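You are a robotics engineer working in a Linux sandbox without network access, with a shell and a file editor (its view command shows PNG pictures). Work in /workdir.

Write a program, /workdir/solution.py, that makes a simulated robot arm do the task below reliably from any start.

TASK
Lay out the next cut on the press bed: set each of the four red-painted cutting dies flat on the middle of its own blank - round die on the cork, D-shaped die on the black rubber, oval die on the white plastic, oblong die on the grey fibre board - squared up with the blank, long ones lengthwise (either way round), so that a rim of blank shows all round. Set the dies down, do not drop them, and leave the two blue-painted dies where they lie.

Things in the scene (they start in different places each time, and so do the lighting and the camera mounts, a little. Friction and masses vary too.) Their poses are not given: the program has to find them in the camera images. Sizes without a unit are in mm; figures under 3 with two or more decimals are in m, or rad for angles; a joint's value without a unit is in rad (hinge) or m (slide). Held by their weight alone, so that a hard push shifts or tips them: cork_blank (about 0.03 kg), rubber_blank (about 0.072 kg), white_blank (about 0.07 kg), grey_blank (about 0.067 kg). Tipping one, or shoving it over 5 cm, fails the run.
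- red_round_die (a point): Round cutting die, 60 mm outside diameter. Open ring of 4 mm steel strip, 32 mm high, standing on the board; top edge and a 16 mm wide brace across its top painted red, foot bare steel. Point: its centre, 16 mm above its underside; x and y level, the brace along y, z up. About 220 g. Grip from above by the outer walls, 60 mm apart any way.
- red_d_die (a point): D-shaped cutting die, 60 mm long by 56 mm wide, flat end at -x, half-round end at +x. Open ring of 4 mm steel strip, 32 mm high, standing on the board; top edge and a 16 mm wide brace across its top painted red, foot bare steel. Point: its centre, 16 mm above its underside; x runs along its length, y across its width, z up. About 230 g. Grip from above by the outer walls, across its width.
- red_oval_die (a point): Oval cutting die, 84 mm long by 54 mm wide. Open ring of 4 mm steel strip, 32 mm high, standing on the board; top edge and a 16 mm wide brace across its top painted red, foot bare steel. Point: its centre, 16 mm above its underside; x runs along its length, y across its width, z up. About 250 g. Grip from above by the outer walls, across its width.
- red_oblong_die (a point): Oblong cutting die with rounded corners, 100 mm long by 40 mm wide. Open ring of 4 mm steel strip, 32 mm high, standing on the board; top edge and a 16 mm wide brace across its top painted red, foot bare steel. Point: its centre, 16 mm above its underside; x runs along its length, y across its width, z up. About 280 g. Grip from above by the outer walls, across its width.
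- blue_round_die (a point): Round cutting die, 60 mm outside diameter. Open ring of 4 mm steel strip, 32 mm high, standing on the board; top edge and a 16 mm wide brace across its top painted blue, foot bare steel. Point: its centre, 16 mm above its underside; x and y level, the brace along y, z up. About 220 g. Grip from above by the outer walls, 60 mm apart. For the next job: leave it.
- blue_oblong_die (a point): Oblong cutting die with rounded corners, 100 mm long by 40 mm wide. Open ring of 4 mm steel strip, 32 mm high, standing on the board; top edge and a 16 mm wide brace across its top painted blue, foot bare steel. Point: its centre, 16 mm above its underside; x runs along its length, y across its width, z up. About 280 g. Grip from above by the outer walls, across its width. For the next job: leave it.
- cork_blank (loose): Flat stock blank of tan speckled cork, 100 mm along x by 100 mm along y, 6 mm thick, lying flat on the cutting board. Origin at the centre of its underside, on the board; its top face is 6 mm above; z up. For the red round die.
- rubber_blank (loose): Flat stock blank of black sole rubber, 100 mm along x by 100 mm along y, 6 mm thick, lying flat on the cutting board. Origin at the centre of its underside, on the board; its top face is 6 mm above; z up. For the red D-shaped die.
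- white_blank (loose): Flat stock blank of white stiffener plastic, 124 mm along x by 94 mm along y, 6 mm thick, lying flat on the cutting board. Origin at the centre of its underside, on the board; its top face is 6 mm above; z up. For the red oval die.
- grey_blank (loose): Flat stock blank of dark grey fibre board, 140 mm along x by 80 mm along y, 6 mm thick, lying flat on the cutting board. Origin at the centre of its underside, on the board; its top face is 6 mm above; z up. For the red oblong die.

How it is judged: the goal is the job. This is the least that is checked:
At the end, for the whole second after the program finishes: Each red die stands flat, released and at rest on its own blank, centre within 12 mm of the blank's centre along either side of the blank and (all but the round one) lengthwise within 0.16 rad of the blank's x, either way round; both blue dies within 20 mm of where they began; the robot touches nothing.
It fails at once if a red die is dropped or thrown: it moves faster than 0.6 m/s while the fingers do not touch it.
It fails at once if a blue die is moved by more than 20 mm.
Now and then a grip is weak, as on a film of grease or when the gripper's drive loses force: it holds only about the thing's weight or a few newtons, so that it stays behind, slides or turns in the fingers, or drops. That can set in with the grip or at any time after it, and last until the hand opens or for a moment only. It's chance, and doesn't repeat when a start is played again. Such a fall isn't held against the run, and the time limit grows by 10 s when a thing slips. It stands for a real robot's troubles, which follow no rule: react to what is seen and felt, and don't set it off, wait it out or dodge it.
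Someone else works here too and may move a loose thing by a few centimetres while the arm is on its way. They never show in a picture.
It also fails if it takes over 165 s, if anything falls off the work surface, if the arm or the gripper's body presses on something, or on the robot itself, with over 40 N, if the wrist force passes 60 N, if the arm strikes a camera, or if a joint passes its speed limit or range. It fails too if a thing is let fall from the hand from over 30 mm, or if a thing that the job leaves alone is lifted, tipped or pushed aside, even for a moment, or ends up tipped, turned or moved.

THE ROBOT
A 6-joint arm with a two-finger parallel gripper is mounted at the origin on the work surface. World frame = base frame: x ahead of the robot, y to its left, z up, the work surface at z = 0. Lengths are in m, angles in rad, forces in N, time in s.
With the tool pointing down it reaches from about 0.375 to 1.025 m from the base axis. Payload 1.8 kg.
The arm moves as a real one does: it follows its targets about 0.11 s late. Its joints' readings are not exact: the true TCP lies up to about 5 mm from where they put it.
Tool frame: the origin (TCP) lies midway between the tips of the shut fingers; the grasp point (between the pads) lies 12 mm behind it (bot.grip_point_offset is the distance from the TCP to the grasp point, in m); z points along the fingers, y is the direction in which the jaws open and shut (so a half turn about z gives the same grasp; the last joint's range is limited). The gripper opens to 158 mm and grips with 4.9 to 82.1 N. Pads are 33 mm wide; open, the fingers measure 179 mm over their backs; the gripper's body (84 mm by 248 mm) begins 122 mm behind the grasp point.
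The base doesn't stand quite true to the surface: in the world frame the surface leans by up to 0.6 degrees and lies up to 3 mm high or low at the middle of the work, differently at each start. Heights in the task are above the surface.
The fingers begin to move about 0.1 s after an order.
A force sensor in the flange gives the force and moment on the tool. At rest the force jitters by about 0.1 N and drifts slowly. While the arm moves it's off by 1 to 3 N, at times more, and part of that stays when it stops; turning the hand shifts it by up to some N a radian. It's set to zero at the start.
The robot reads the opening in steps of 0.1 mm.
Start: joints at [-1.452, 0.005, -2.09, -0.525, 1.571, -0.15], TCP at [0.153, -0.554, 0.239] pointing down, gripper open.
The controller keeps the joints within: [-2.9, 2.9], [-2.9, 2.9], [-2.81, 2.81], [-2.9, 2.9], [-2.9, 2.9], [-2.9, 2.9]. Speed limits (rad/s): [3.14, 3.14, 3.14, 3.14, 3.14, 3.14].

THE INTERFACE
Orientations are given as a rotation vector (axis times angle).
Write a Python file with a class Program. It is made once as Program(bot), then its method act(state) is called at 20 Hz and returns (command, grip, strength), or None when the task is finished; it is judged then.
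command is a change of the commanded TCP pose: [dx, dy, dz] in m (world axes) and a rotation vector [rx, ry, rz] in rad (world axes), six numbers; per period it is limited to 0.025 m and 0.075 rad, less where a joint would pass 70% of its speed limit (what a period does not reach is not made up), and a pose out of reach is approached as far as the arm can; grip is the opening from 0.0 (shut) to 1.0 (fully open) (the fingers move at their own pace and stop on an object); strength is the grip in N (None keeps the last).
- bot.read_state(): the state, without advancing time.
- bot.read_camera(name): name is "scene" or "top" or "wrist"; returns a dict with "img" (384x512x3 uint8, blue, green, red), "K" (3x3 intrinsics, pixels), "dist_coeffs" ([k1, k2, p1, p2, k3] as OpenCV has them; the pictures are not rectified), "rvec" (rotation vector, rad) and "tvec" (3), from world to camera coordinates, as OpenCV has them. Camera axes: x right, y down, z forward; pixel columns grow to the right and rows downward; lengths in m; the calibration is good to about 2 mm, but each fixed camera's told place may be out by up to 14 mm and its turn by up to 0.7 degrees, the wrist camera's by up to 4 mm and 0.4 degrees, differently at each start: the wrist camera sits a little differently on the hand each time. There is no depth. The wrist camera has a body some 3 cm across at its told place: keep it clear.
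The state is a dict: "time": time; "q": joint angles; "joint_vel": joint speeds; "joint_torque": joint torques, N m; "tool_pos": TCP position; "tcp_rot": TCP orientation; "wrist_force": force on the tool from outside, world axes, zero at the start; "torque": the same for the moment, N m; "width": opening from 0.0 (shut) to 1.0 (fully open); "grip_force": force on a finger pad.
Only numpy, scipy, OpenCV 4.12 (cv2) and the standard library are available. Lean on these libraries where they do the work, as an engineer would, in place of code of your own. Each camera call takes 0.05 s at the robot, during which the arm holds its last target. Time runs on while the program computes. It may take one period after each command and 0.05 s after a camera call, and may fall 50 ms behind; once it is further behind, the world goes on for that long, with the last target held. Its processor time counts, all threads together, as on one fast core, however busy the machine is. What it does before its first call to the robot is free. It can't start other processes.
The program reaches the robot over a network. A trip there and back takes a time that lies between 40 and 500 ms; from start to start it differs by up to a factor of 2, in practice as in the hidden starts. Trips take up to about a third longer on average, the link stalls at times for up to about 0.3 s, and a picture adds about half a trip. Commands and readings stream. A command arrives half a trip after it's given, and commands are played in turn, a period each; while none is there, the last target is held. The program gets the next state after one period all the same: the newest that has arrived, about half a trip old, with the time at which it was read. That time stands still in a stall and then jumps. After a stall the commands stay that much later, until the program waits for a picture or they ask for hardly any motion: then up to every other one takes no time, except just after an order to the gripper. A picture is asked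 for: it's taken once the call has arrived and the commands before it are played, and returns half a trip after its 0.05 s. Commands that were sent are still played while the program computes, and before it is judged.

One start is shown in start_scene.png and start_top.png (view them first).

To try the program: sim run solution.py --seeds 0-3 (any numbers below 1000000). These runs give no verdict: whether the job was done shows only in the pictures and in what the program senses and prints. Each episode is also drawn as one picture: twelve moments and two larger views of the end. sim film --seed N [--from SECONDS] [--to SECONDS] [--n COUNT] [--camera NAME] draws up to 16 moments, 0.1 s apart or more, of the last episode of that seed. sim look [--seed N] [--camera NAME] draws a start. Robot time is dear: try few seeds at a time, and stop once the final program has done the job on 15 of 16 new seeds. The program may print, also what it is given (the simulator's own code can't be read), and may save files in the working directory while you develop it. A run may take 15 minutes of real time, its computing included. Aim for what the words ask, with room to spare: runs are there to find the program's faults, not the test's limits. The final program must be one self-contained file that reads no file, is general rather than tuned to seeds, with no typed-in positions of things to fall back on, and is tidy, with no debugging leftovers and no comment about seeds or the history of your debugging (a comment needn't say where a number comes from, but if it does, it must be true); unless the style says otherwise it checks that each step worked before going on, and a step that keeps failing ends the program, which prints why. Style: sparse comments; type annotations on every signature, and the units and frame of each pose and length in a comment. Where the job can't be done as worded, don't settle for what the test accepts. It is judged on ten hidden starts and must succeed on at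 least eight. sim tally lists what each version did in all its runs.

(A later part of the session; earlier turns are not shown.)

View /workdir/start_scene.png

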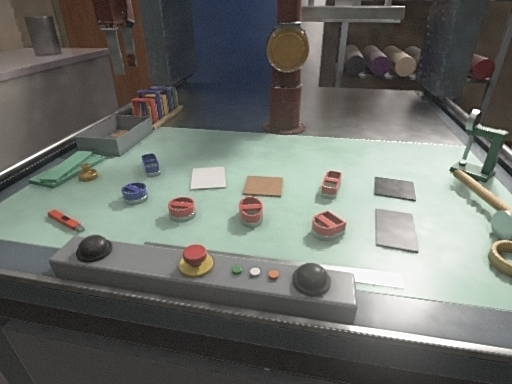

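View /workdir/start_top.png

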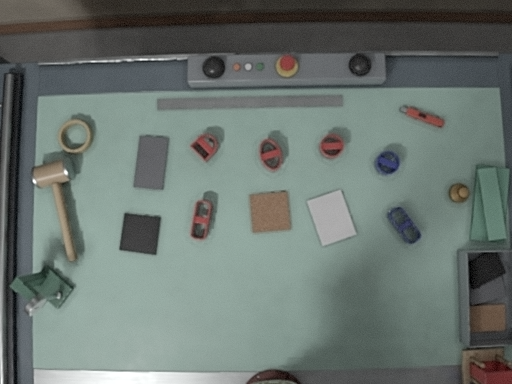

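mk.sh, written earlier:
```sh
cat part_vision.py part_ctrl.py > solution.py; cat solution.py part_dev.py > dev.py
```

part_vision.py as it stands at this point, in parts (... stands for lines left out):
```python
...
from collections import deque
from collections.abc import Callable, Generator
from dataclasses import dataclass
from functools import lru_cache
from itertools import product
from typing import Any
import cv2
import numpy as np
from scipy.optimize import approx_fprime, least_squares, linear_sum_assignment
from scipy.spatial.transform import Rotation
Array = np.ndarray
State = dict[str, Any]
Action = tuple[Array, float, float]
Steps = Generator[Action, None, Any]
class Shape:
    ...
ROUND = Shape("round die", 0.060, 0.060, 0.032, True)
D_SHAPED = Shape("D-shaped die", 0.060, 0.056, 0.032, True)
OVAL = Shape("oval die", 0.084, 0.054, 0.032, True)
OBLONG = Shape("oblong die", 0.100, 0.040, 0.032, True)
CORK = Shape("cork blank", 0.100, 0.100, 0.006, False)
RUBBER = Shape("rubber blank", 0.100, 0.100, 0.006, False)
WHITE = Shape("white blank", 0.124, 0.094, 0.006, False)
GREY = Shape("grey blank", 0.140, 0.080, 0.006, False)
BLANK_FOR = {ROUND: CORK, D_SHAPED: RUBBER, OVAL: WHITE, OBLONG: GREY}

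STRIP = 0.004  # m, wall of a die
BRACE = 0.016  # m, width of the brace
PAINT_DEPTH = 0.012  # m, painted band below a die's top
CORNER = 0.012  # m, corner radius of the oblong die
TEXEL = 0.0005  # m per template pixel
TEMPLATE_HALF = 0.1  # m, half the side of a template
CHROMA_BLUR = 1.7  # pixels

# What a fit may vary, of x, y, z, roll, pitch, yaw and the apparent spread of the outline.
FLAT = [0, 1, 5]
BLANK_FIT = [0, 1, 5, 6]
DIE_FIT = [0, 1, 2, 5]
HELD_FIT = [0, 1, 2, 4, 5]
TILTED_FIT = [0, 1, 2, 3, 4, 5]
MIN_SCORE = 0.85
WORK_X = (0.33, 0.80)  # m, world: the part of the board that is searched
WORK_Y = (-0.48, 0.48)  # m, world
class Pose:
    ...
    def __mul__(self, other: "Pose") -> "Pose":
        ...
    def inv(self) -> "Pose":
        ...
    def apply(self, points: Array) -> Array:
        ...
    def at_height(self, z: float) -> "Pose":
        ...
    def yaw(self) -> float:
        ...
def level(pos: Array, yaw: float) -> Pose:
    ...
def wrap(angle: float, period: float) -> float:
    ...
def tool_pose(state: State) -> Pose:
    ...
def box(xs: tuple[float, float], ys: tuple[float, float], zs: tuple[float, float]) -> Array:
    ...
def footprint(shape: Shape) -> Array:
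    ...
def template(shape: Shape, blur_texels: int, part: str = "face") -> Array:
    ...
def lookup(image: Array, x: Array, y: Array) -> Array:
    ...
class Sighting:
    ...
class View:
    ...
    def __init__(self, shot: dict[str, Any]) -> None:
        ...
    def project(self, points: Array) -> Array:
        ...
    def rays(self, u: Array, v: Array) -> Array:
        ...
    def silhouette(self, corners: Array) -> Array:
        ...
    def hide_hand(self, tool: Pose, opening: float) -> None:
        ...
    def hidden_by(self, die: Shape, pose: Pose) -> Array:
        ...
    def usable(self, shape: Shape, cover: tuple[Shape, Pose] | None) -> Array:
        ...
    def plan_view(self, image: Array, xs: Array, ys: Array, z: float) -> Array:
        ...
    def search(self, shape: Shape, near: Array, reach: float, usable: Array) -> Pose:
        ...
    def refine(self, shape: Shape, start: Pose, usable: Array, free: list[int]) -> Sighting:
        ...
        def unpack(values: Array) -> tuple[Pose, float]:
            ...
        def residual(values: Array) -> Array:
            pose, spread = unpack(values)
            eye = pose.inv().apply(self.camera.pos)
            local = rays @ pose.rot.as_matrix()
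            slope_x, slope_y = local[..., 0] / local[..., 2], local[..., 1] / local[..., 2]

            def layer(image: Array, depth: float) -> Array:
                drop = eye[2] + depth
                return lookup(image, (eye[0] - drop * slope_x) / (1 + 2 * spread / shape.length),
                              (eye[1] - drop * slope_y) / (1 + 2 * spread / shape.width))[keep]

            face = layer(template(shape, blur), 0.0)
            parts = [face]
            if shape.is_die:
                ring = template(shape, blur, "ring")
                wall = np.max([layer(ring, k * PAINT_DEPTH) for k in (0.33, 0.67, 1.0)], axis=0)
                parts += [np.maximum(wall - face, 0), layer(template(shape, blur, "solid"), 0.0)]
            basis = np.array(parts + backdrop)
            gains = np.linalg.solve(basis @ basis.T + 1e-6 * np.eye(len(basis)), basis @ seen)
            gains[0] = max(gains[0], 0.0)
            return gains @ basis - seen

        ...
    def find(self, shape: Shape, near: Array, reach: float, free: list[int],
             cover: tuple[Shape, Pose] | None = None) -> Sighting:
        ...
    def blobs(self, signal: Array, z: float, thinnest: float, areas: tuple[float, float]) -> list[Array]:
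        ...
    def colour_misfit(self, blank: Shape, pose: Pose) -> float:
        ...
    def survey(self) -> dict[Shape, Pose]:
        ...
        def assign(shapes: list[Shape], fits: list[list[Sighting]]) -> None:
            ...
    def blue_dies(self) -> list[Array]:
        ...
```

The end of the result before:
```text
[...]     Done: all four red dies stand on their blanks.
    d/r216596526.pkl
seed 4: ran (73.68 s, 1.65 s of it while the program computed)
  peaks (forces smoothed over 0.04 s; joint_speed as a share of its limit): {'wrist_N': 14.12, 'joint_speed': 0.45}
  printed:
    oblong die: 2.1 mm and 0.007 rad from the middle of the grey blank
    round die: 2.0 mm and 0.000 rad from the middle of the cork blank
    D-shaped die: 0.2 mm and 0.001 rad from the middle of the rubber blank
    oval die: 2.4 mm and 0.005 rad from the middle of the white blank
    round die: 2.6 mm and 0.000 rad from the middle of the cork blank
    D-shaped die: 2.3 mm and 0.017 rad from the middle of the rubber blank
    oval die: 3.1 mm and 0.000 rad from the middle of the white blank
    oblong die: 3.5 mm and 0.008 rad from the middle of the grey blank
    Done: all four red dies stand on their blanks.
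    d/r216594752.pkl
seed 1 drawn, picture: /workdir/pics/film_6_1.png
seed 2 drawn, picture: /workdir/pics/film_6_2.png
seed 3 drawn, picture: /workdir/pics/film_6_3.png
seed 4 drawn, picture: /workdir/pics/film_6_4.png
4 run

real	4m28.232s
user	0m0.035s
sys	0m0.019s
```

```bash
cd /workdir; python3 an.py pics d/r216690599.pkl 20 70 | cut -c1-150
```

View /workdir/m.png

```text
6 wrist 21.2 [0.4804 0.0076 0.0685] err [ 0.3 -0.7  0.6]
      round die [ 0.4782 -0.0005  0.0278] [ 0.     0.    -0.385] 0.962 tool [0.0009 0.0084 0.0408]
7 wrist 22.4 [ 0.4782 -0.0008  0.0477] err [-0.  -0.2 -0. ]
      round die [ 0.4788 -0.0004  0.0294] [ 0.     0.    -0.365] 0.939 tool [ 0.0005 -0.0005  0.0184]
      round die [ 0.4785 -0.0013  0.0278] [ 0.137  0.108 -0.398] 0.942 tool [0.0005 0.0004 0.0199]
8 wrist 27.4 [ 0.6136 -0.0087  0.0679] err [-0.3  0.  -0.1]
      round die [ 0.6141 -0.0092  0.0918] [-0.    -0.027 -0.072] 0.837 tool [ 0.0006  0.0004 -0.0239]
      round die [ 0.619  -0.0105  0.098 ] [-0.099 -0.524  0.06 ] 0.32 tool [ 0.0055  0.0011 -0.0301]
      round die [ 0.615  -0.0091  0.0941] [-0.011 -0.055 -0.056] 0.79 tool [ 0.0014  0.0002 -0.0262]
      round die [ 0.6142 -0.0092  0.092 ] [-0.001 -0.025 -0.07 ] 0.837 tool [ 0.0006  0.0004 -0.024 ]
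      round die [ 0.6129 -0.0095  0.0842] [ 0.015  0.305 -0.07 ] 0.848 tool [-0.0006  0.0009 -0.0163]
      round die [ 0.6125 -0.0095  0.0836] [ 0.021  0.284 -0.076] 0.876 tool [-0.0011  0.001  -0.0157]
      cork blank [ 0.6337 -0.0141  0.002 ] [ 0.     0.    -0.123] 0.996 tool [0.0206 0.0029 0.0659]
9 wrist 29.2 [ 0.6398 -0.0142  0.0333] err [ 0.6 -0.1  0. ]
      round die [ 0.6354 -0.0147  0.0487] [ 0.007  0.114 -0.126] 0.722 tool [ 0.0002  0.0012 -0.016 ]
      round die [ 0.6361 -0.0127  0.0707] [ 0.008 -0.523 -0.139] 0.616 tool [ 0.0068 -0.0009 -0.037 ]
      round die [ 0.6343 -0.0139  0.0482] [-0.002 -0.235 -0.117] 0.738 tool [-0.001   0.0007 -0.0158]
      round die [ 0.6354 -0.0146  0.0489] [-0.     0.111 -0.133] 0.723 tool [ 0.0003  0.0012 -0.0162]
      round die [ 0.6352 -0.0145  0.0483] [-0.002  0.104 -0.135] 0.725 tool [-0.      0.0011 -0.0156]
      round die [ 0.6352 -0.0144  0.0477] [-0.005  0.099 -0.138] 0.727 tool [-0.0003  0.0011 -0.0151]
      cork blank [ 0.6343 -0.0139  0.002 ] [ 0.     0.    -0.124] 0.977 tool [-0.014   0.0006  0.0285]
10 wrist 34.5 [ 0.6388 -0.0124  0.0679] err [-1.   1.4 -0.1]
      round die [ 0.641  -0.0149  0.0305] [ 0.     0.    -0.131] 0.875 tool [0.0026 0.002  0.0374]
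      round die [ 0.6411 -0.0163  0.0305] [ 0.183  0.16  -0.147] 0.889 tool [0.0029 0.0034 0.0374]
      cork blank [ 0.6332 -0.0138 -0.0015] [ 0.     0.    -0.123] 0.995 tool [-0.0052  0.0023  0.0694]
11 wrist 36.0 [ 0.6409 -0.0165  0.068 ] err [-0.2 -0.3  0. ]
      round die [ 0.6407 -0.0151  0.0302] [ 0.     0.    -0.133] 0.878 tool [-0.0004 -0.0014  0.0378]
      round die [ 0.641  -0.0163  0.0306] [ 0.159  0.147 -0.157] 0.887 tool [ 0.0001 -0.0002  0.0374]
12 wrist 37.3 [ 0.6408 -0.0165  0.0503] err [-0.2 -0.2 -0.4]
      round die [ 0.6411 -0.015   0.0323] [ 0.     0.    -0.132] 0.855 tool [ 0.0001 -0.0016  0.0179]
      round die [ 0.6414 -0.0162  0.0326] [ 0.167  0.126 -0.165] 0.853 tool [ 0.0005 -0.0004  0.0177]
13 wrist 41.9 [ 0.5936 -0.0089  0.0682] err [0.  0.  0.2]
      round die [ 0.5941 -0.0095  0.0908] [-0.    -0.02  -0.092] 0.811 tool [ 0.0006  0.0005 -0.0226]
      round die [ 0.5987 -0.01    0.0987] [-0.003 -0.484 -0.118] 0.493 tool [ 0.0052  0.0005 -0.0306]
      round die [ 0.5957 -0.0095  0.0953] [-0.005 -0.09  -0.094] 0.763 tool [ 0.0022  0.0004 -0.0272]
      round die [ 0.5939 -0.0095  0.0902] [-0.    -0.01  -0.096] 0.811 tool [ 0.0004  0.0006 -0.0221]
      round die [ 0.5937 -0.0095  0.0897] [ 0.004 -0.012 -0.093] 0.838 tool [ 0.0002  0.0006 -0.0215]
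      round die [ 0.5931 -0.0096  0.0879] [ 0.009  0.012 -0.095] 0.862 tool [-0.0004  0.0007 -0.0197]
      cork blank [ 0.6338 -0.0142  0.002 ] [ 0.     0.    -0.124] 0.997 tool [0.0406 0.0003 0.0662]
14 wrist 43.7 [ 0.6338 -0.0148  0.0278] err [-0.5 -1.2 -0.5]
      round die [ 0.6351 -0.0156  0.0543] [ 0.009 -0.036 -0.132] 0.859 tool [ 0.0014  0.0006 -0.0266]
      round die [ 0.6376 -0.0178  0.0512] [ 0.012 -0.557 -0.148] 0.463 tool [ 0.0042  0.0024 -0.0235]
      round die [ 0.6354 -0.0156  0.0548] [ 0.002 -0.053 -0.138] 0.805 tool [ 0.0017  0.0006 -0.0271]
      round die [ 0.6354 -0.0156  0.055 ] [ 0.    -0.042 -0.128] 0.856 tool [ 0.0017  0.0005 -0.0272]
      round die [ 0.6352 -0.0156  0.0545] [ 0.001 -0.034 -0.116] 0.884 tool [ 0.0015  0.0006 -0.0267]
      round die [ 0.6355 -0.0159  0.0493] [ 0.001  0.687 -0.124] 0.804 tool [ 0.0018  0.0008 -0.0215]
      cork blank [ 0.6341 -0.0139  0.002 ] [ 0.     0.    -0.121] 0.995 tool [ 0.0002 -0.0009  0.0258]
15 wrist 45.0 [ 0.6334 -0.0134  0.022 ] err [ 0.7 -0.4  0.7]
      round die [ 0.6351 -0.0138  0.0496] [ 0.001 -0.043 -0.128] 0.85 tool [ 0.0017  0.0001 -0.0276]
      round die [ 0.6398 -0.0156  0.0523] [ 0.029 -0.562 -0.175] 0.463 tool [ 0.0067  0.0011 -0.0303]
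      round die [ 0.6356 -0.0138  0.051 ] [ 0.005 -0.073 -0.153] 0.78 tool [ 0.0023 -0.     -0.029 ]
      round die [ 0.6353 -0.0138  0.0503] [ 0.001 -0.052 -0.142] 0.841 tool [ 0.0019  0.0001 -0.0283]
      round die [ 0.6344 -0.014   0.0443] [-0.002  0.285 -0.131] 0.834 tool [ 0.0011  0.0004 -0.0223]
      round die [ 0.6363 -0.0143  0.0468] [-0.006  0.722 -0.131] 0.796 tool [ 0.003   0.0004 -0.0248]
      cork blank [ 0.6341 -0.0139  0.002 ] [ 0.     0.    -0.121] 0.995 tool [0.0007 0.0004 0.02  ]
16 wrist 48.4 [ 0.632  -0.0133  0.0682] err [-0.4  0.2  0.2]
      round die [ 0.6317 -0.0137  0.0325] [ 0.     0.    -0.147] 0.791 tool [-0.0003  0.0004  0.0356]
      round die [ 0.6321 -0.0142  0.0347] [ 0.049  0.107 -0.162] 0.795 tool [0.0002 0.0008 0.0334]
17 wrist 49.8 [ 0.6341 -0.0143  0.0682] err [ 0.1 -0.4  0.2]
      round die [ 0.6314 -0.0141  0.0315] [ 0.     0.    -0.126] 0.776 tool [-0.0028  0.0001  0.0368]
      round die [ 0.6322 -0.0148  0.0343] [ 0.082  0.145 -0.138] 0.789 tool [-0.0019  0.0007  0.0339]
18 wrist 51.7 [ 0.6338 -0.0142  0.1858] err [-0.3 -0.3 -0.2]
      round die [ 0.6317 -0.0142  0.0325] [ 0.     0.    -0.146] 0.936 tool [-0.002   0.0003  0.1534]
      round die [ 0.6318 -0.0145  0.0326] [ 0.028  0.122 -0.148] 0.929 tool [-0.0018  0.0005  0.1532]
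19 wrist 53.5 [ 0.6322 -0.0146  0.0688] err [ 0.3 -0.2  0.8]
      round die [ 0.6314 -0.0141  0.0316] [ 0.     0.    -0.141] 0.801 tool [-0.0009 -0.0004  0.0372]
      round die [ 0.6322 -0.0146  0.0343] [ 0.067  0.146 -0.145] 0.807 tool [-0.     -0.      0.0345]
20 wrist 55.3 [ 0.6315 -0.0148  0.1855] err [-0.4 -0.3 -0.4]
      round die [ 0.6316 -0.0141  0.0323] [ 0.     0.    -0.143] 0.933 tool [ 0.0001 -0.0007  0.1533]
      round die [ 0.6317 -0.0144  0.0324] [ 0.039  0.121 -0.146] 0.927 tool [ 0.0003 -0.0005  0.1532]
21 wrist 57.1 [ 0.6322 -0.0149  0.0688] err [ 0.4 -0.5  0.8]
      round die [ 0.6315 -0.014   0.0315] [ 0.     0.    -0.144] 0.792 tool [-0.0008 -0.0008  0.0373]
      round die [ 0.6321 -0.0147  0.0332] [ 0.078  0.157 -0.154] 0.805 tool [-0.0002 -0.0002  0.0356]
22 wrist 58.9 [ 0.6314 -0.0149  0.1855] err [-0.3 -0.5 -0.4]
      round die [ 0.6316 -0.0141  0.0322] [ 0.     0.    -0.147] 0.931 tool [ 0.0002 -0.0008  0.1534]
      round die [ 0.6319 -0.0144  0.0328] [ 0.035  0.125 -0.148] 0.931 tool [ 0.0005 -0.0006  0.1527]
23 wrist 60.7 [ 0.632  -0.0149  0.0685] err [ 0.2 -0.5  0.5]
      round die [ 0.6316 -0.014   0.0322] [ 0.    0.   -0.14] 0.8 tool [-0.0006 -0.0009  0.0363]
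      round die [ 0.6321 -0.0146  0.034 ] [ 0.075  0.139 -0.153] 0.807 tool [-0.     -0.0003  0.0345]
24 wrist 62.5 [ 0.6315 -0.0148  0.1856] err [-0.3 -0.4 -0.4]
      round die [ 0.6317 -0.0141  0.0325] [ 0.     0.    -0.143] 0.934 tool [ 0.0001 -0.0007  0.1531]
      round die [ 0.6318 -0.0144  0.0327] [ 0.041  0.121 -0.146] 0.927 tool [ 0.0003 -0.0005  0.153 ]
25 wrist 64.3 [ 0.6321 -0.015   0.0686] err [ 0.3 -0.5  0.7]
      round die [ 0.6314 -0.014   0.0315] [ 0.     0.    -0.146] 0.792 tool [-0.0008 -0.0009  0.0371]
      round die [ 0.632  -0.0147  0.0337] [ 0.084  0.146 -0.163] 0.805 tool [-0.0001 -0.0002  0.035 ]
26 wrist 66.1 [ 0.6315 -0.0144  0.1856] err [-0.3  0.  -0.4]
      round die [ 0.6316 -0.0142  0.0321] [ 0.     0.    -0.142] 0.932 tool [ 0.0002 -0.0002  0.1534]
      round die [ 0.6318 -0.0143  0.0321] [ 0.021  0.127 -0.146] 0.933 tool [ 0.0003 -0.0001  0.1535]
27 wrist 67.9 [ 0.6319 -0.0145  0.0685] err [ 0.2 -0.2  0.5]
      round die [ 0.6313 -0.014   0.0312] [ 0.     0.    -0.139] 0.8 tool [-0.0008 -0.0004  0.0373]
      round die [ 0.6321 -0.0147  0.0338] [ 0.078  0.151 -0.15 ] 0.809 tool [0.0002 0.0002 0.0346]
28 wrist 69.7 [ 0.6315 -0.0143  0.1857] err [-0.2 -0.  -0.3]
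      round die [ 0.6317 -0.0142  0.0322] [ 0.     0.    -0.143] 0.932 tool [ 0.0002 -0.0002  0.1536]
      round die [ 0.6319 -0.0144  0.0327] [ 0.03   0.131 -0.144] 0.933 tool [0.0004 0.     0.1531]
```

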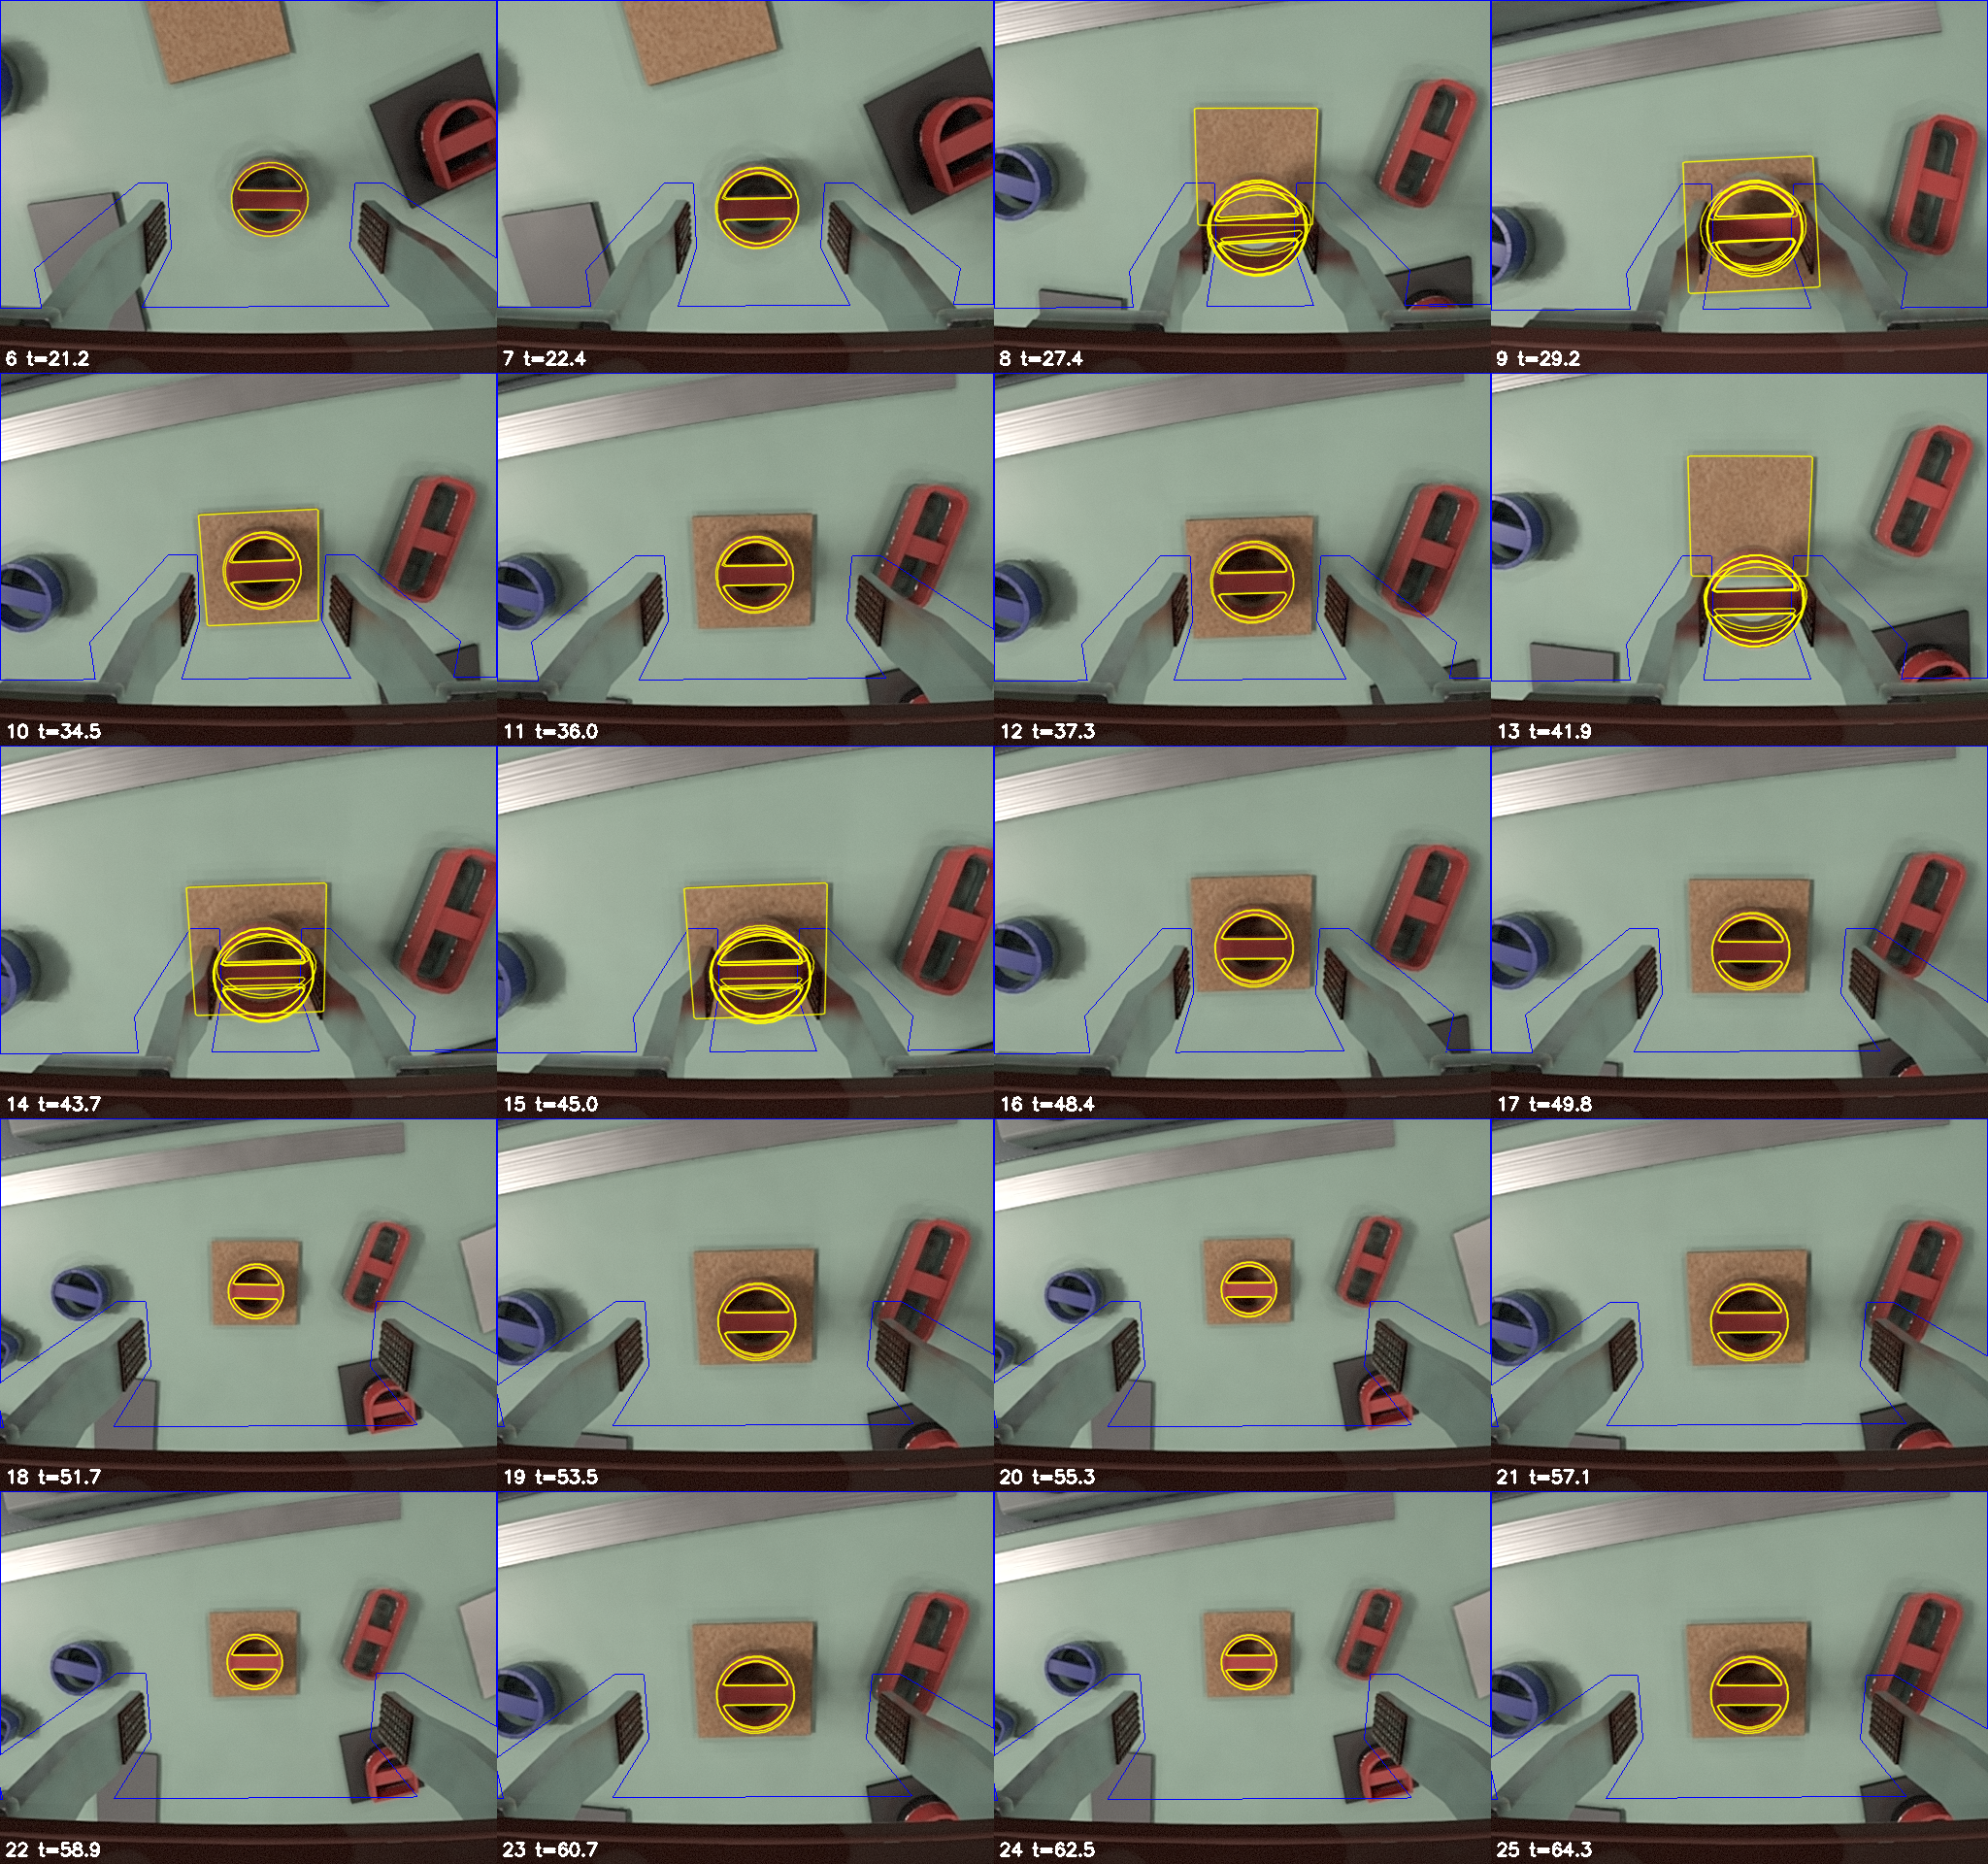

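```bash
cd /workdir; cat > ev.py <<'E'
import pickle,sys,glob,cv2,numpy as np,solution as m
from scipy.spatial.transform import Rotation as R
from multiprocessing import Pool
np.set_printoptions(precision=3,suppress=True,linewidth=220)
S={s.name:s for s in m.BLANK_FOR}
cases=[]
for f in ['d/r216601383.pkl','d/r216690599.pkl','d/r216596526.pkl','d/r216594752.pkl']:
    r=pickle.load(open(f,'rb'))
    for i,(n,c,st,tp) in enumerate(r['pics']):
        fs=[x for x in r['fits'] if x[0]==i and x[1] in S and x[5]!=m.FLAT]
        if n!='wrist' or not fs or (f.endswith('599.pkl') and i>20): continue
        x=fs[0]; d=S[x[1]]; P=m.Pose(x[2],R.from_quat(x[3]))
        cases.append((c,st,d,m.level(P.pos,P.yaw),abs(st['width']*.158-d.width)<.003))
def sig(k,im):
    b,g,r=cv2.split(im); L=r+b+2*g; Lb=cv2.GaussianBlur(L,(0,0),1.5); t=r+b-2*g
    return {'old':np.minimum(r-g,t+20),'lin':t,'n40':t/(Lb+40),'n150':t/(Lb+150),'n400':t/(Lb+400),'s150':t/(L+150),'s400':t/(L+400),
      'm150':(t+.3*(r-b))/(Lb+150)}[k]
def run(a):
    k,pd,bl=a; m.PAINT_DEPTH=pd; m.CHROMA_BLUR=bl; o=[]
    for c,st,d,P,held in cases:
        v=m.View(c); T=m.tool_pose(st); v.hide_hand(T,st['width']*.158); v.red=sig(k,v.bgr)
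        f=v.refine(d,P,v.clear,m.DIE_FIT); g=v.refine(d,f.pose,v.clear,m.HELD_FIT)
        o.append((held,d==m.ROUND,f.score,(T.inv()*f.pose).pos[2]*1000 if held else (f.pose.pos[2]-P.pos[2])*1000,g.pose.rot.as_euler('xyz')[1],(1-g.score)/(1-f.score)))
    o=np.array(o); h=o[o[:,0]==1]; n=o[o[:,0]==0]
    return f"{a} held: score min {h[:,2].min():.3f} mean {h[:,2].mean():.3f} z {h[:,3].mean():.1f}+-{h[:,3].std():.1f} (round {h[h[:,1]==1,3].mean():.1f}+-{h[h[:,1]==1,3].std():.1f}) pitch max {abs(h[:,4]).max():.2f} rms {h[:,4].std():.3f} gain {h[:,5].min():.2f}| free: min {n[:,2].min():.3f} mean {n[:,2].mean():.3f} dz {n[:,3].mean():.1f}+-{n[:,3].std():.1f}"
if __name__=='__main__':
  print(len(cases))
  with Pool(4) as p:
    for s in p.map(run,eval(sys.argv[1])): print(s)
E
OMP_NUM_THREADS=1 python3 ev.py "[(k,.012,1.7) for k in 'old lin n40 n150 n400 s150 s400 m150'.split()]+[(k,p,b) for k in ('lin','n400') for p,b in ((.008,1.7),(.016,1.7),(.02,1.7),(.012,2.1))]"
```

```text
81
('old', 0.012, 1.7) held: score min 0.708 mean 0.876 z -21.5+-2.7 (round -21.4+-3.4) pitch max 0.14 rms 0.045 gain 0.67| free: min 0.777 mean 0.939 dz 0.2+-0.5
('lin', 0.012, 1.7) held: score min 0.740 mean 0.888 z -21.4+-2.5 (round -21.0+-3.0) pitch max 0.11 rms 0.037 gain 0.68| free: min 0.864 mean 0.949 dz 0.6+-0.7
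('n40', 0.012, 1.7) held: score min 0.829 mean 0.904 z -19.8+-2.7 (round -18.8+-3.0) pitch max 0.24 rms 0.061 gain 0.64| free: min 0.847 mean 0.944 dz -1.2+-2.6
('n150', 0.012, 1.7) held: score min 0.820 mean 0.909 z -20.1+-2.6 (round -19.2+-3.0) pitch max 0.25 rms 0.061 gain 0.60| free: min 0.889 mean 0.952 dz -0.8+-2.0
('n400', 0.012, 1.7) held: score min 0.796 mean 0.906 z -20.5+-2.5 (round -19.7+-2.8) pitch max 0.24 rms 0.058 gain 0.60| free: min 0.908 mean 0.955 dz -0.4+-1.5
('s150', 0.012, 1.7) held: score min 0.812 mean 0.900 z -20.2+-2.6 (round -19.6+-3.0) pitch max 0.24 rms 0.059 gain 0.68| free: min 0.862 mean 0.943 dz -0.5+-2.1
('s400', 0.012, 1.7) held: score min 0.794 mean 0.904 z -20.5+-2.5 (round -20.0+-2.9) pitch max 0.25 rms 0.060 gain 0.63| free: min 0.899 mean 0.953 dz -0.2+-1.6
('m150', 0.012, 1.7) held: score min 0.819 mean 0.906 z -20.0+-2.6 (round -19.2+-3.1) pitch max 0.23 rms 0.058 gain 0.61| free: min 0.887 mean 0.949 dz -0.9+-2.0
('lin', 0.008, 1.7) held: score min 0.722 mean 0.871 z -21.7+-2.5 (round -21.4+-3.3) pitch max 0.14 rms 0.047 gain 0.74| free: min 0.861 mean 0.945 dz 0.7+-0.9
('lin', 0.016, 1.7) held: score min 0.727 mean 0.896 z -21.3+-2.4 (round -20.7+-2.9) pitch max 0.14 rms 0.031 gain 0.58| free: min 0.863 mean 0.951 dz 0.6+-0.6
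('lin', 0.02, 1.7) held: score min 0.706 mean 0.890 z -21.5+-2.3 (round -20.9+-2.9) pitch max 0.17 rms 0.028 gain 0.57| free: min 0.858 mean 0.948 dz 0.7+-0.7
('lin', 0.012, 2.1) held: score min 0.730 mean 0.893 z -21.0+-2.7 (round -20.5+-3.2) pitch max 0.13 rms 0.038 gain 0.65| free: min 0.864 mean 0.953 dz 0.4+-0.8
('n400', 0.008, 1.7) held: score min 0.778 mean 0.886 z -20.7+-2.6 (round -20.1+-3.0) pitch max 0.25 rms 0.064 gain 0.72| free: min 0.888 mean 0.949 dz -0.2+-1.5
('n400', 0.016, 1.7) held: score min 0.775 mean 0.912 z -20.6+-2.4 (round -19.8+-2.8) pitch max 0.21 rms 0.052 gain 0.50| free: min 0.914 mean 0.957 dz -0.3+-1.4
('n400', 0.02, 1.7) held: score min 0.756 mean 0.901 z -20.7+-2.4 (round -19.7+-2.8) pitch max 0.16 rms 0.046 gain 0.50| free: min 0.908 mean 0.953 dz -0.2+-1.6
('n400', 0.012, 2.1) held: score min 0.798 mean 0.913 z -20.0+-2.7 (round -19.2+-3.0) pitch max 0.21 rms 0.055 gain 0.61| free: min 0.911 mean 0.960 dz -0.7+-1.6
```

```bash
cd /workdir; cat > t4.py <<'E'
from ev import *
m.PAINT_DEPTH=.016
res=[]
for c,st,d,P,held in cases:
    v=m.View(c); T=m.tool_pose(st); v.hide_hand(T,st['width']*.158); v.red=sig('n400',v.bgr)
    f=v.refine(d,P,v.clear,m.DIE_FIT); res.append((f.score,v,f,d,held))
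    if held: print(d.name,round(f.score,2),(T.inv()*f.pose).pos*1000)
res.sort(key=lambda x:x[0]); t=[]
for sc,v,f,d,held in res[:10:2]:
    u,w=v.project(f.pose.pos[None])[0].astype(int); W=np.s_[w-75:w+75,u-75:u+75]
    a=np.clip(v.bgr[W]*1.4,0,255).astype(np.uint8); b=cv2.cvtColor(np.clip(v.red[W]*1100+80,0,255).astype(np.uint8),8); b[v.clear[W]==0,0]=0
    t.append(cv2.resize(np.vstack([a,b]),(400,800)))
cv2.imwrite('m.png',np.hstack(t))
E
python3 t4.py
```

View /workdir/m.png

```text
oblong die 0.89 [ -0.267  -2.256 -18.22 ]
oblong die 0.93 [  0.135  -2.629 -20.251]
oval die 0.92 [  1.007  -3.013 -22.205]
oval die 0.93 [  0.361  -2.822 -21.952]
D-shaped die 0.92 [  0.377  -3.369 -21.206]
D-shaped die 0.95 [  0.457  -2.931 -22.508]
round die 0.91 [  0.421  -2.605 -20.172]
round die 0.94 [ -0.082  -2.843 -20.625]
round die 0.94 [  0.408  -2.646 -21.12 ]
D-shaped die 0.9 [ -0.381   0.767 -18.335]
D-shaped die 0.93 [  0.036   1.08  -18.688]
round die 0.92 [ -0.736   0.835 -19.567]
round die 0.88 [ -2.12    1.209 -11.163]
round die 0.91 [ -0.216   0.797 -19.992]
round die 0.93 [  0.087   1.02  -22.019]
round die 0.94 [ -0.102   0.695 -21.853]
oblong die 0.81 [ -0.276  -0.042 -20.337]
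oblong die 0.78 [  0.851  -0.477 -26.945]
oval die 0.9 [  0.42    0.012 -20.495]
oval die 0.92 [ -0.199   0.15  -20.163]
D-shaped die 0.85 [  0.465  -0.358 -21.756]
D-shaped die 0.91 [  1.497  -0.504 -24.242]
round die 0.9 [  0.094  -0.274 -18.249]
round die 0.91 [  0.217  -0.49  -20.139]
oblong die 0.9 [ -0.105   0.092 -19.15 ]
oblong die 0.95 [  0.002   0.277 -19.328]
round die 0.91 [  0.487  -0.069 -21.061]
round die 0.96 [  0.204  -0.012 -21.482]
D-shaped die 0.92 [  0.841   0.175 -20.94 ]
D-shaped die 0.95 [  1.458  -0.017 -23.063]
oval die 0.93 [  0.382  -0.048 -20.454]
oval die 0.95 [  0.541   0.045 -20.782]
```

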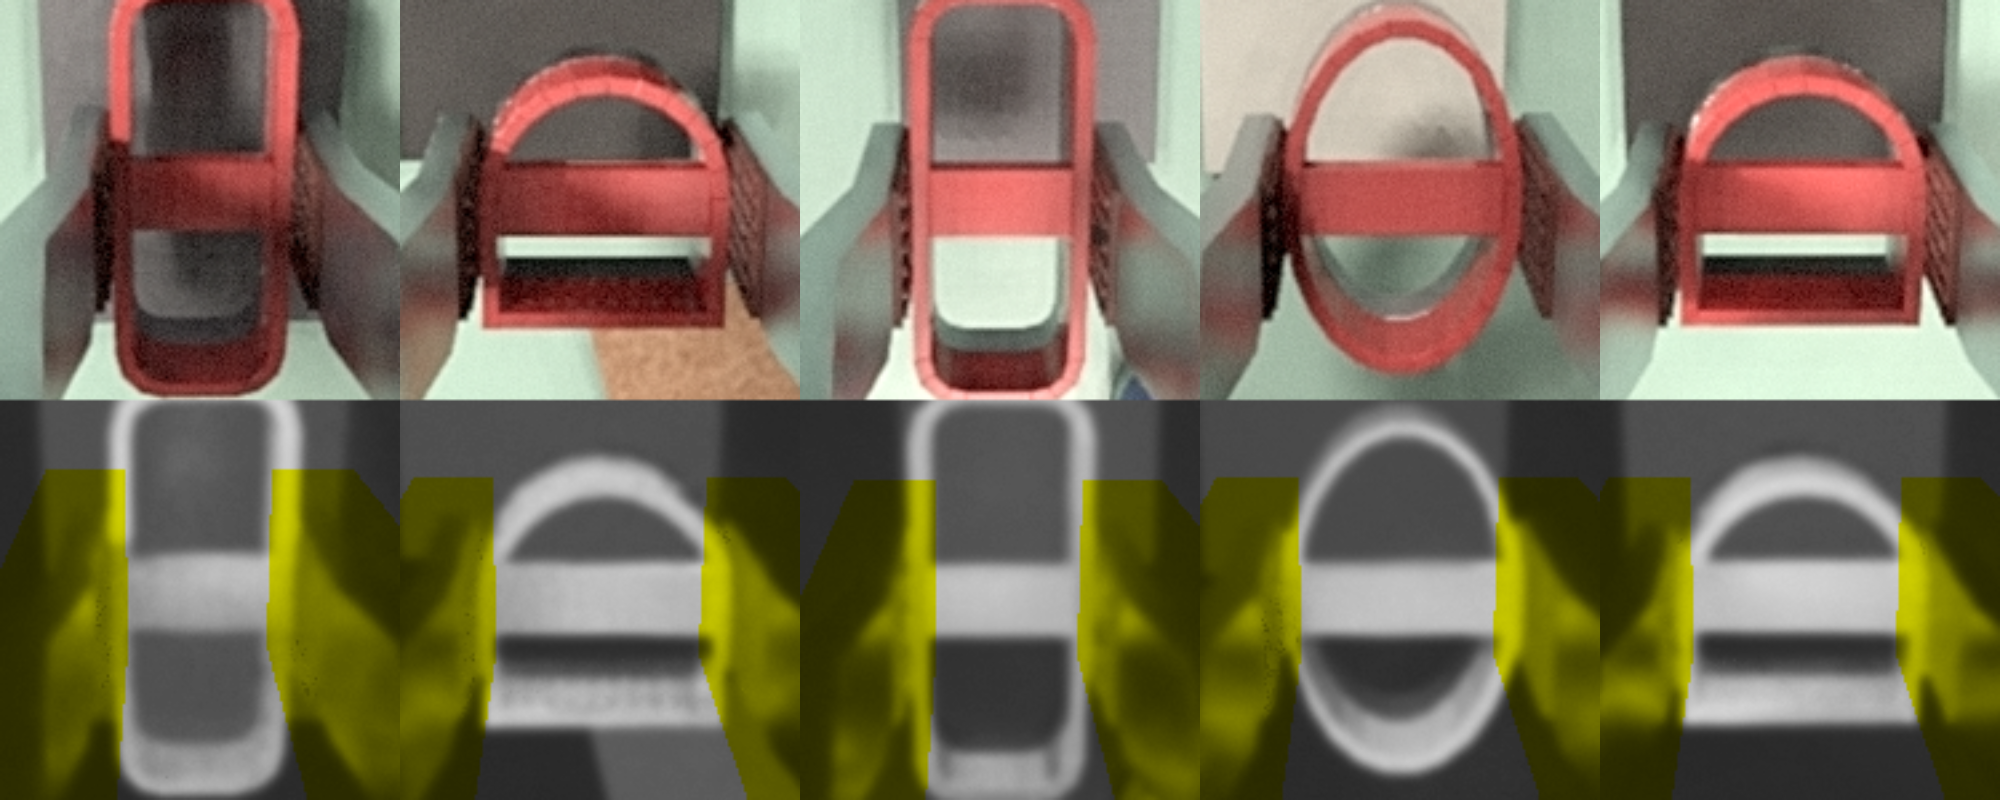

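```bash
cd /workdir; python3 - <<'E'
def sub(s,a,b):
    assert s.count(a)==1,(s.count(a),a); return s.replace(a,b)
s=open('part_vision.py').read()
a=s.index('                ring = template(shape, blur, "ring")'); b=s.index("            basis = np.array")
s=s[:a]+'''                ring = template(shape, blur, "ring")
                sides = [layer(ring, k * PAINT_DEPTH) for k in (0.25, 0.5, 0.75, 1.0)]
                wall = np.maximum(np.max([*sides, layer(template(shape, blur), BRACE_DEPTH)], axis=0) - face, 0)
                inside = layer(template(shape, blur, "solid"), 0.0)
                parts += [wall, wall * inside, inside]
'''+s[b:]
s=sub(s,"PAINT_DEPTH = 0.012  # m, painted band below a die's top\n","BRACE_DEPTH = 0.005  # m\nPAINT_DEPTH = 0.016  # m, painted band below a die's top\n")
open('part_vision.py','w').write(s)
s=open('ev.py').read()
s=s.replace("k,pd,bl=a;","k,pd,bl,m.BRACE_DEPTH=a;").replace("'m150':","'c150':np.maximum(t/(Lb+150),0),'c40':np.maximum(t/(Lb+40),0),'d150':np.maximum(t/(Lb+150),-.02),'k40':np.clip(t/(Lb+40),0,.15),'m150':")
s=s.replace("cases.append((c,st,d,m.level(P.pos,P.yaw),abs(st['width']*.158-d.width)<.003))","""h=abs(st['width']*.158-d.width)<.003
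        if h: T=m.tool_pose(st); P=m.level(T.apply(np.array([0,(T.inv()*P).pos[1],-.021])),P.yaw)
        cases.append((c,st,d,m.level(P.pos,P.yaw),h))""")
open('ev.py','w').write(s)
E
sh mk.sh; OMP_NUM_THREADS=1 python3 ev.py "[(k,.016,1.7,.005) for k in 'lin n40 n150 n400 c150 c40 d150 k40'.split()]+[('n150',p,b,d) for p,b,d in ((.013,1.7,.005),(.019,1.7,.005),(.016,2.1,.005),(.016,1.7,0.),(.016,1.7,.003),(.016,1.7,.008))]"
```

```text
81
('lin', 0.016, 1.7, 0.005) held: score min 0.771 mean 0.913 z -21.3+-2.2 (round -20.5+-2.6) pitch max 0.11 rms 0.031 gain 0.63| free: min 0.873 mean 0.958 dz 0.8+-1.1
('n40', 0.016, 1.7, 0.005) held: score min 0.871 mean 0.936 z -20.4+-2.8 (round -18.8+-3.0) pitch max 0.27 rms 0.053 gain 0.40| free: min 0.898 mean 0.959 dz -0.7+-2.8
('n150', 0.016, 1.7, 0.005) held: score min 0.861 mean 0.939 z -20.5+-2.6 (round -19.1+-2.8) pitch max 0.27 rms 0.053 gain 0.47| free: min 0.927 mean 0.966 dz -0.5+-2.3
('n400', 0.016, 1.7, 0.005) held: score min 0.833 mean 0.934 z -20.7+-2.3 (round -19.5+-2.6) pitch max 0.25 rms 0.051 gain 0.51| free: min 0.929 mean 0.967 dz -0.2+-1.8
('c150', 0.016, 1.7, 0.005) held: score min 0.861 mean 0.948 z -18.9+-2.5 (round -17.4+-2.6) pitch max 0.26 rms 0.054 gain 0.42| free: min 0.932 mean 0.966 dz -2.7+-3.2
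('c40', 0.016, 1.7, 0.005) held: score min 0.877 mean 0.942 z -19.0+-2.8 (round -17.4+-2.7) pitch max 0.27 rms 0.054 gain 0.37| free: min 0.901 mean 0.958 dz -2.8+-3.6
('d150', 0.016, 1.7, 0.005) held: score min 0.862 mean 0.947 z -19.6+-2.4 (round -18.2+-2.7) pitch max 0.26 rms 0.053 gain 0.43| free: min 0.933 mean 0.968 dz -1.6+-2.9
('k40', 0.016, 1.7, 0.005) held: score min 0.872 mean 0.937 z -19.7+-2.5 (round -18.8+-2.4) pitch max 0.31 rms 0.066 gain 0.37| free: min 0.879 mean 0.947 dz -0.4+-5.4
('n150', 0.013, 1.7, 0.005) held: score min 0.851 mean 0.931 z -19.9+-2.6 (round -18.8+-2.7) pitch max 0.31 rms 0.065 gain 0.46| free: min 0.911 mean 0.964 dz -0.8+-2.3
('n150', 0.019, 1.7, 0.005) held: score min 0.850 mean 0.934 z -20.9+-2.6 (round -19.6+-2.8) pitch max 0.21 rms 0.049 gain 0.50| free: min 0.929 mean 0.964 dz -0.1+-2.4
('n150', 0.016, 2.1, 0.005) held: score min 0.862 mean 0.941 z -20.1+-2.9 (round -18.7+-2.8) pitch max 0.25 rms 0.052 gain 0.50| free: min 0.930 mean 0.969 dz -0.8+-2.5
('n150', 0.016, 1.7, 0.0) held: score min 0.807 mean 0.919 z -20.7+-2.4 (round -19.6+-2.8) pitch max 0.23 rms 0.051 gain 0.49| free: min 0.910 mean 0.955 dz -0.4+-2.4
('n150', 0.016, 1.7, 0.003) held: score min 0.852 mean 0.934 z -20.6+-2.7 (round -19.4+-2.9) pitch max 0.25 rms 0.052 gain 0.50| free: min 0.922 mean 0.962 dz -0.4+-2.4
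('n150', 0.016, 1.7, 0.008) held: score min 0.863 mean 0.938 z -20.0+-2.6 (round -18.8+-2.7) pitch max 0.27 rms 0.053 gain 0.43| free: min 0.931 mean 0.969 dz -0.8+-2.1
```

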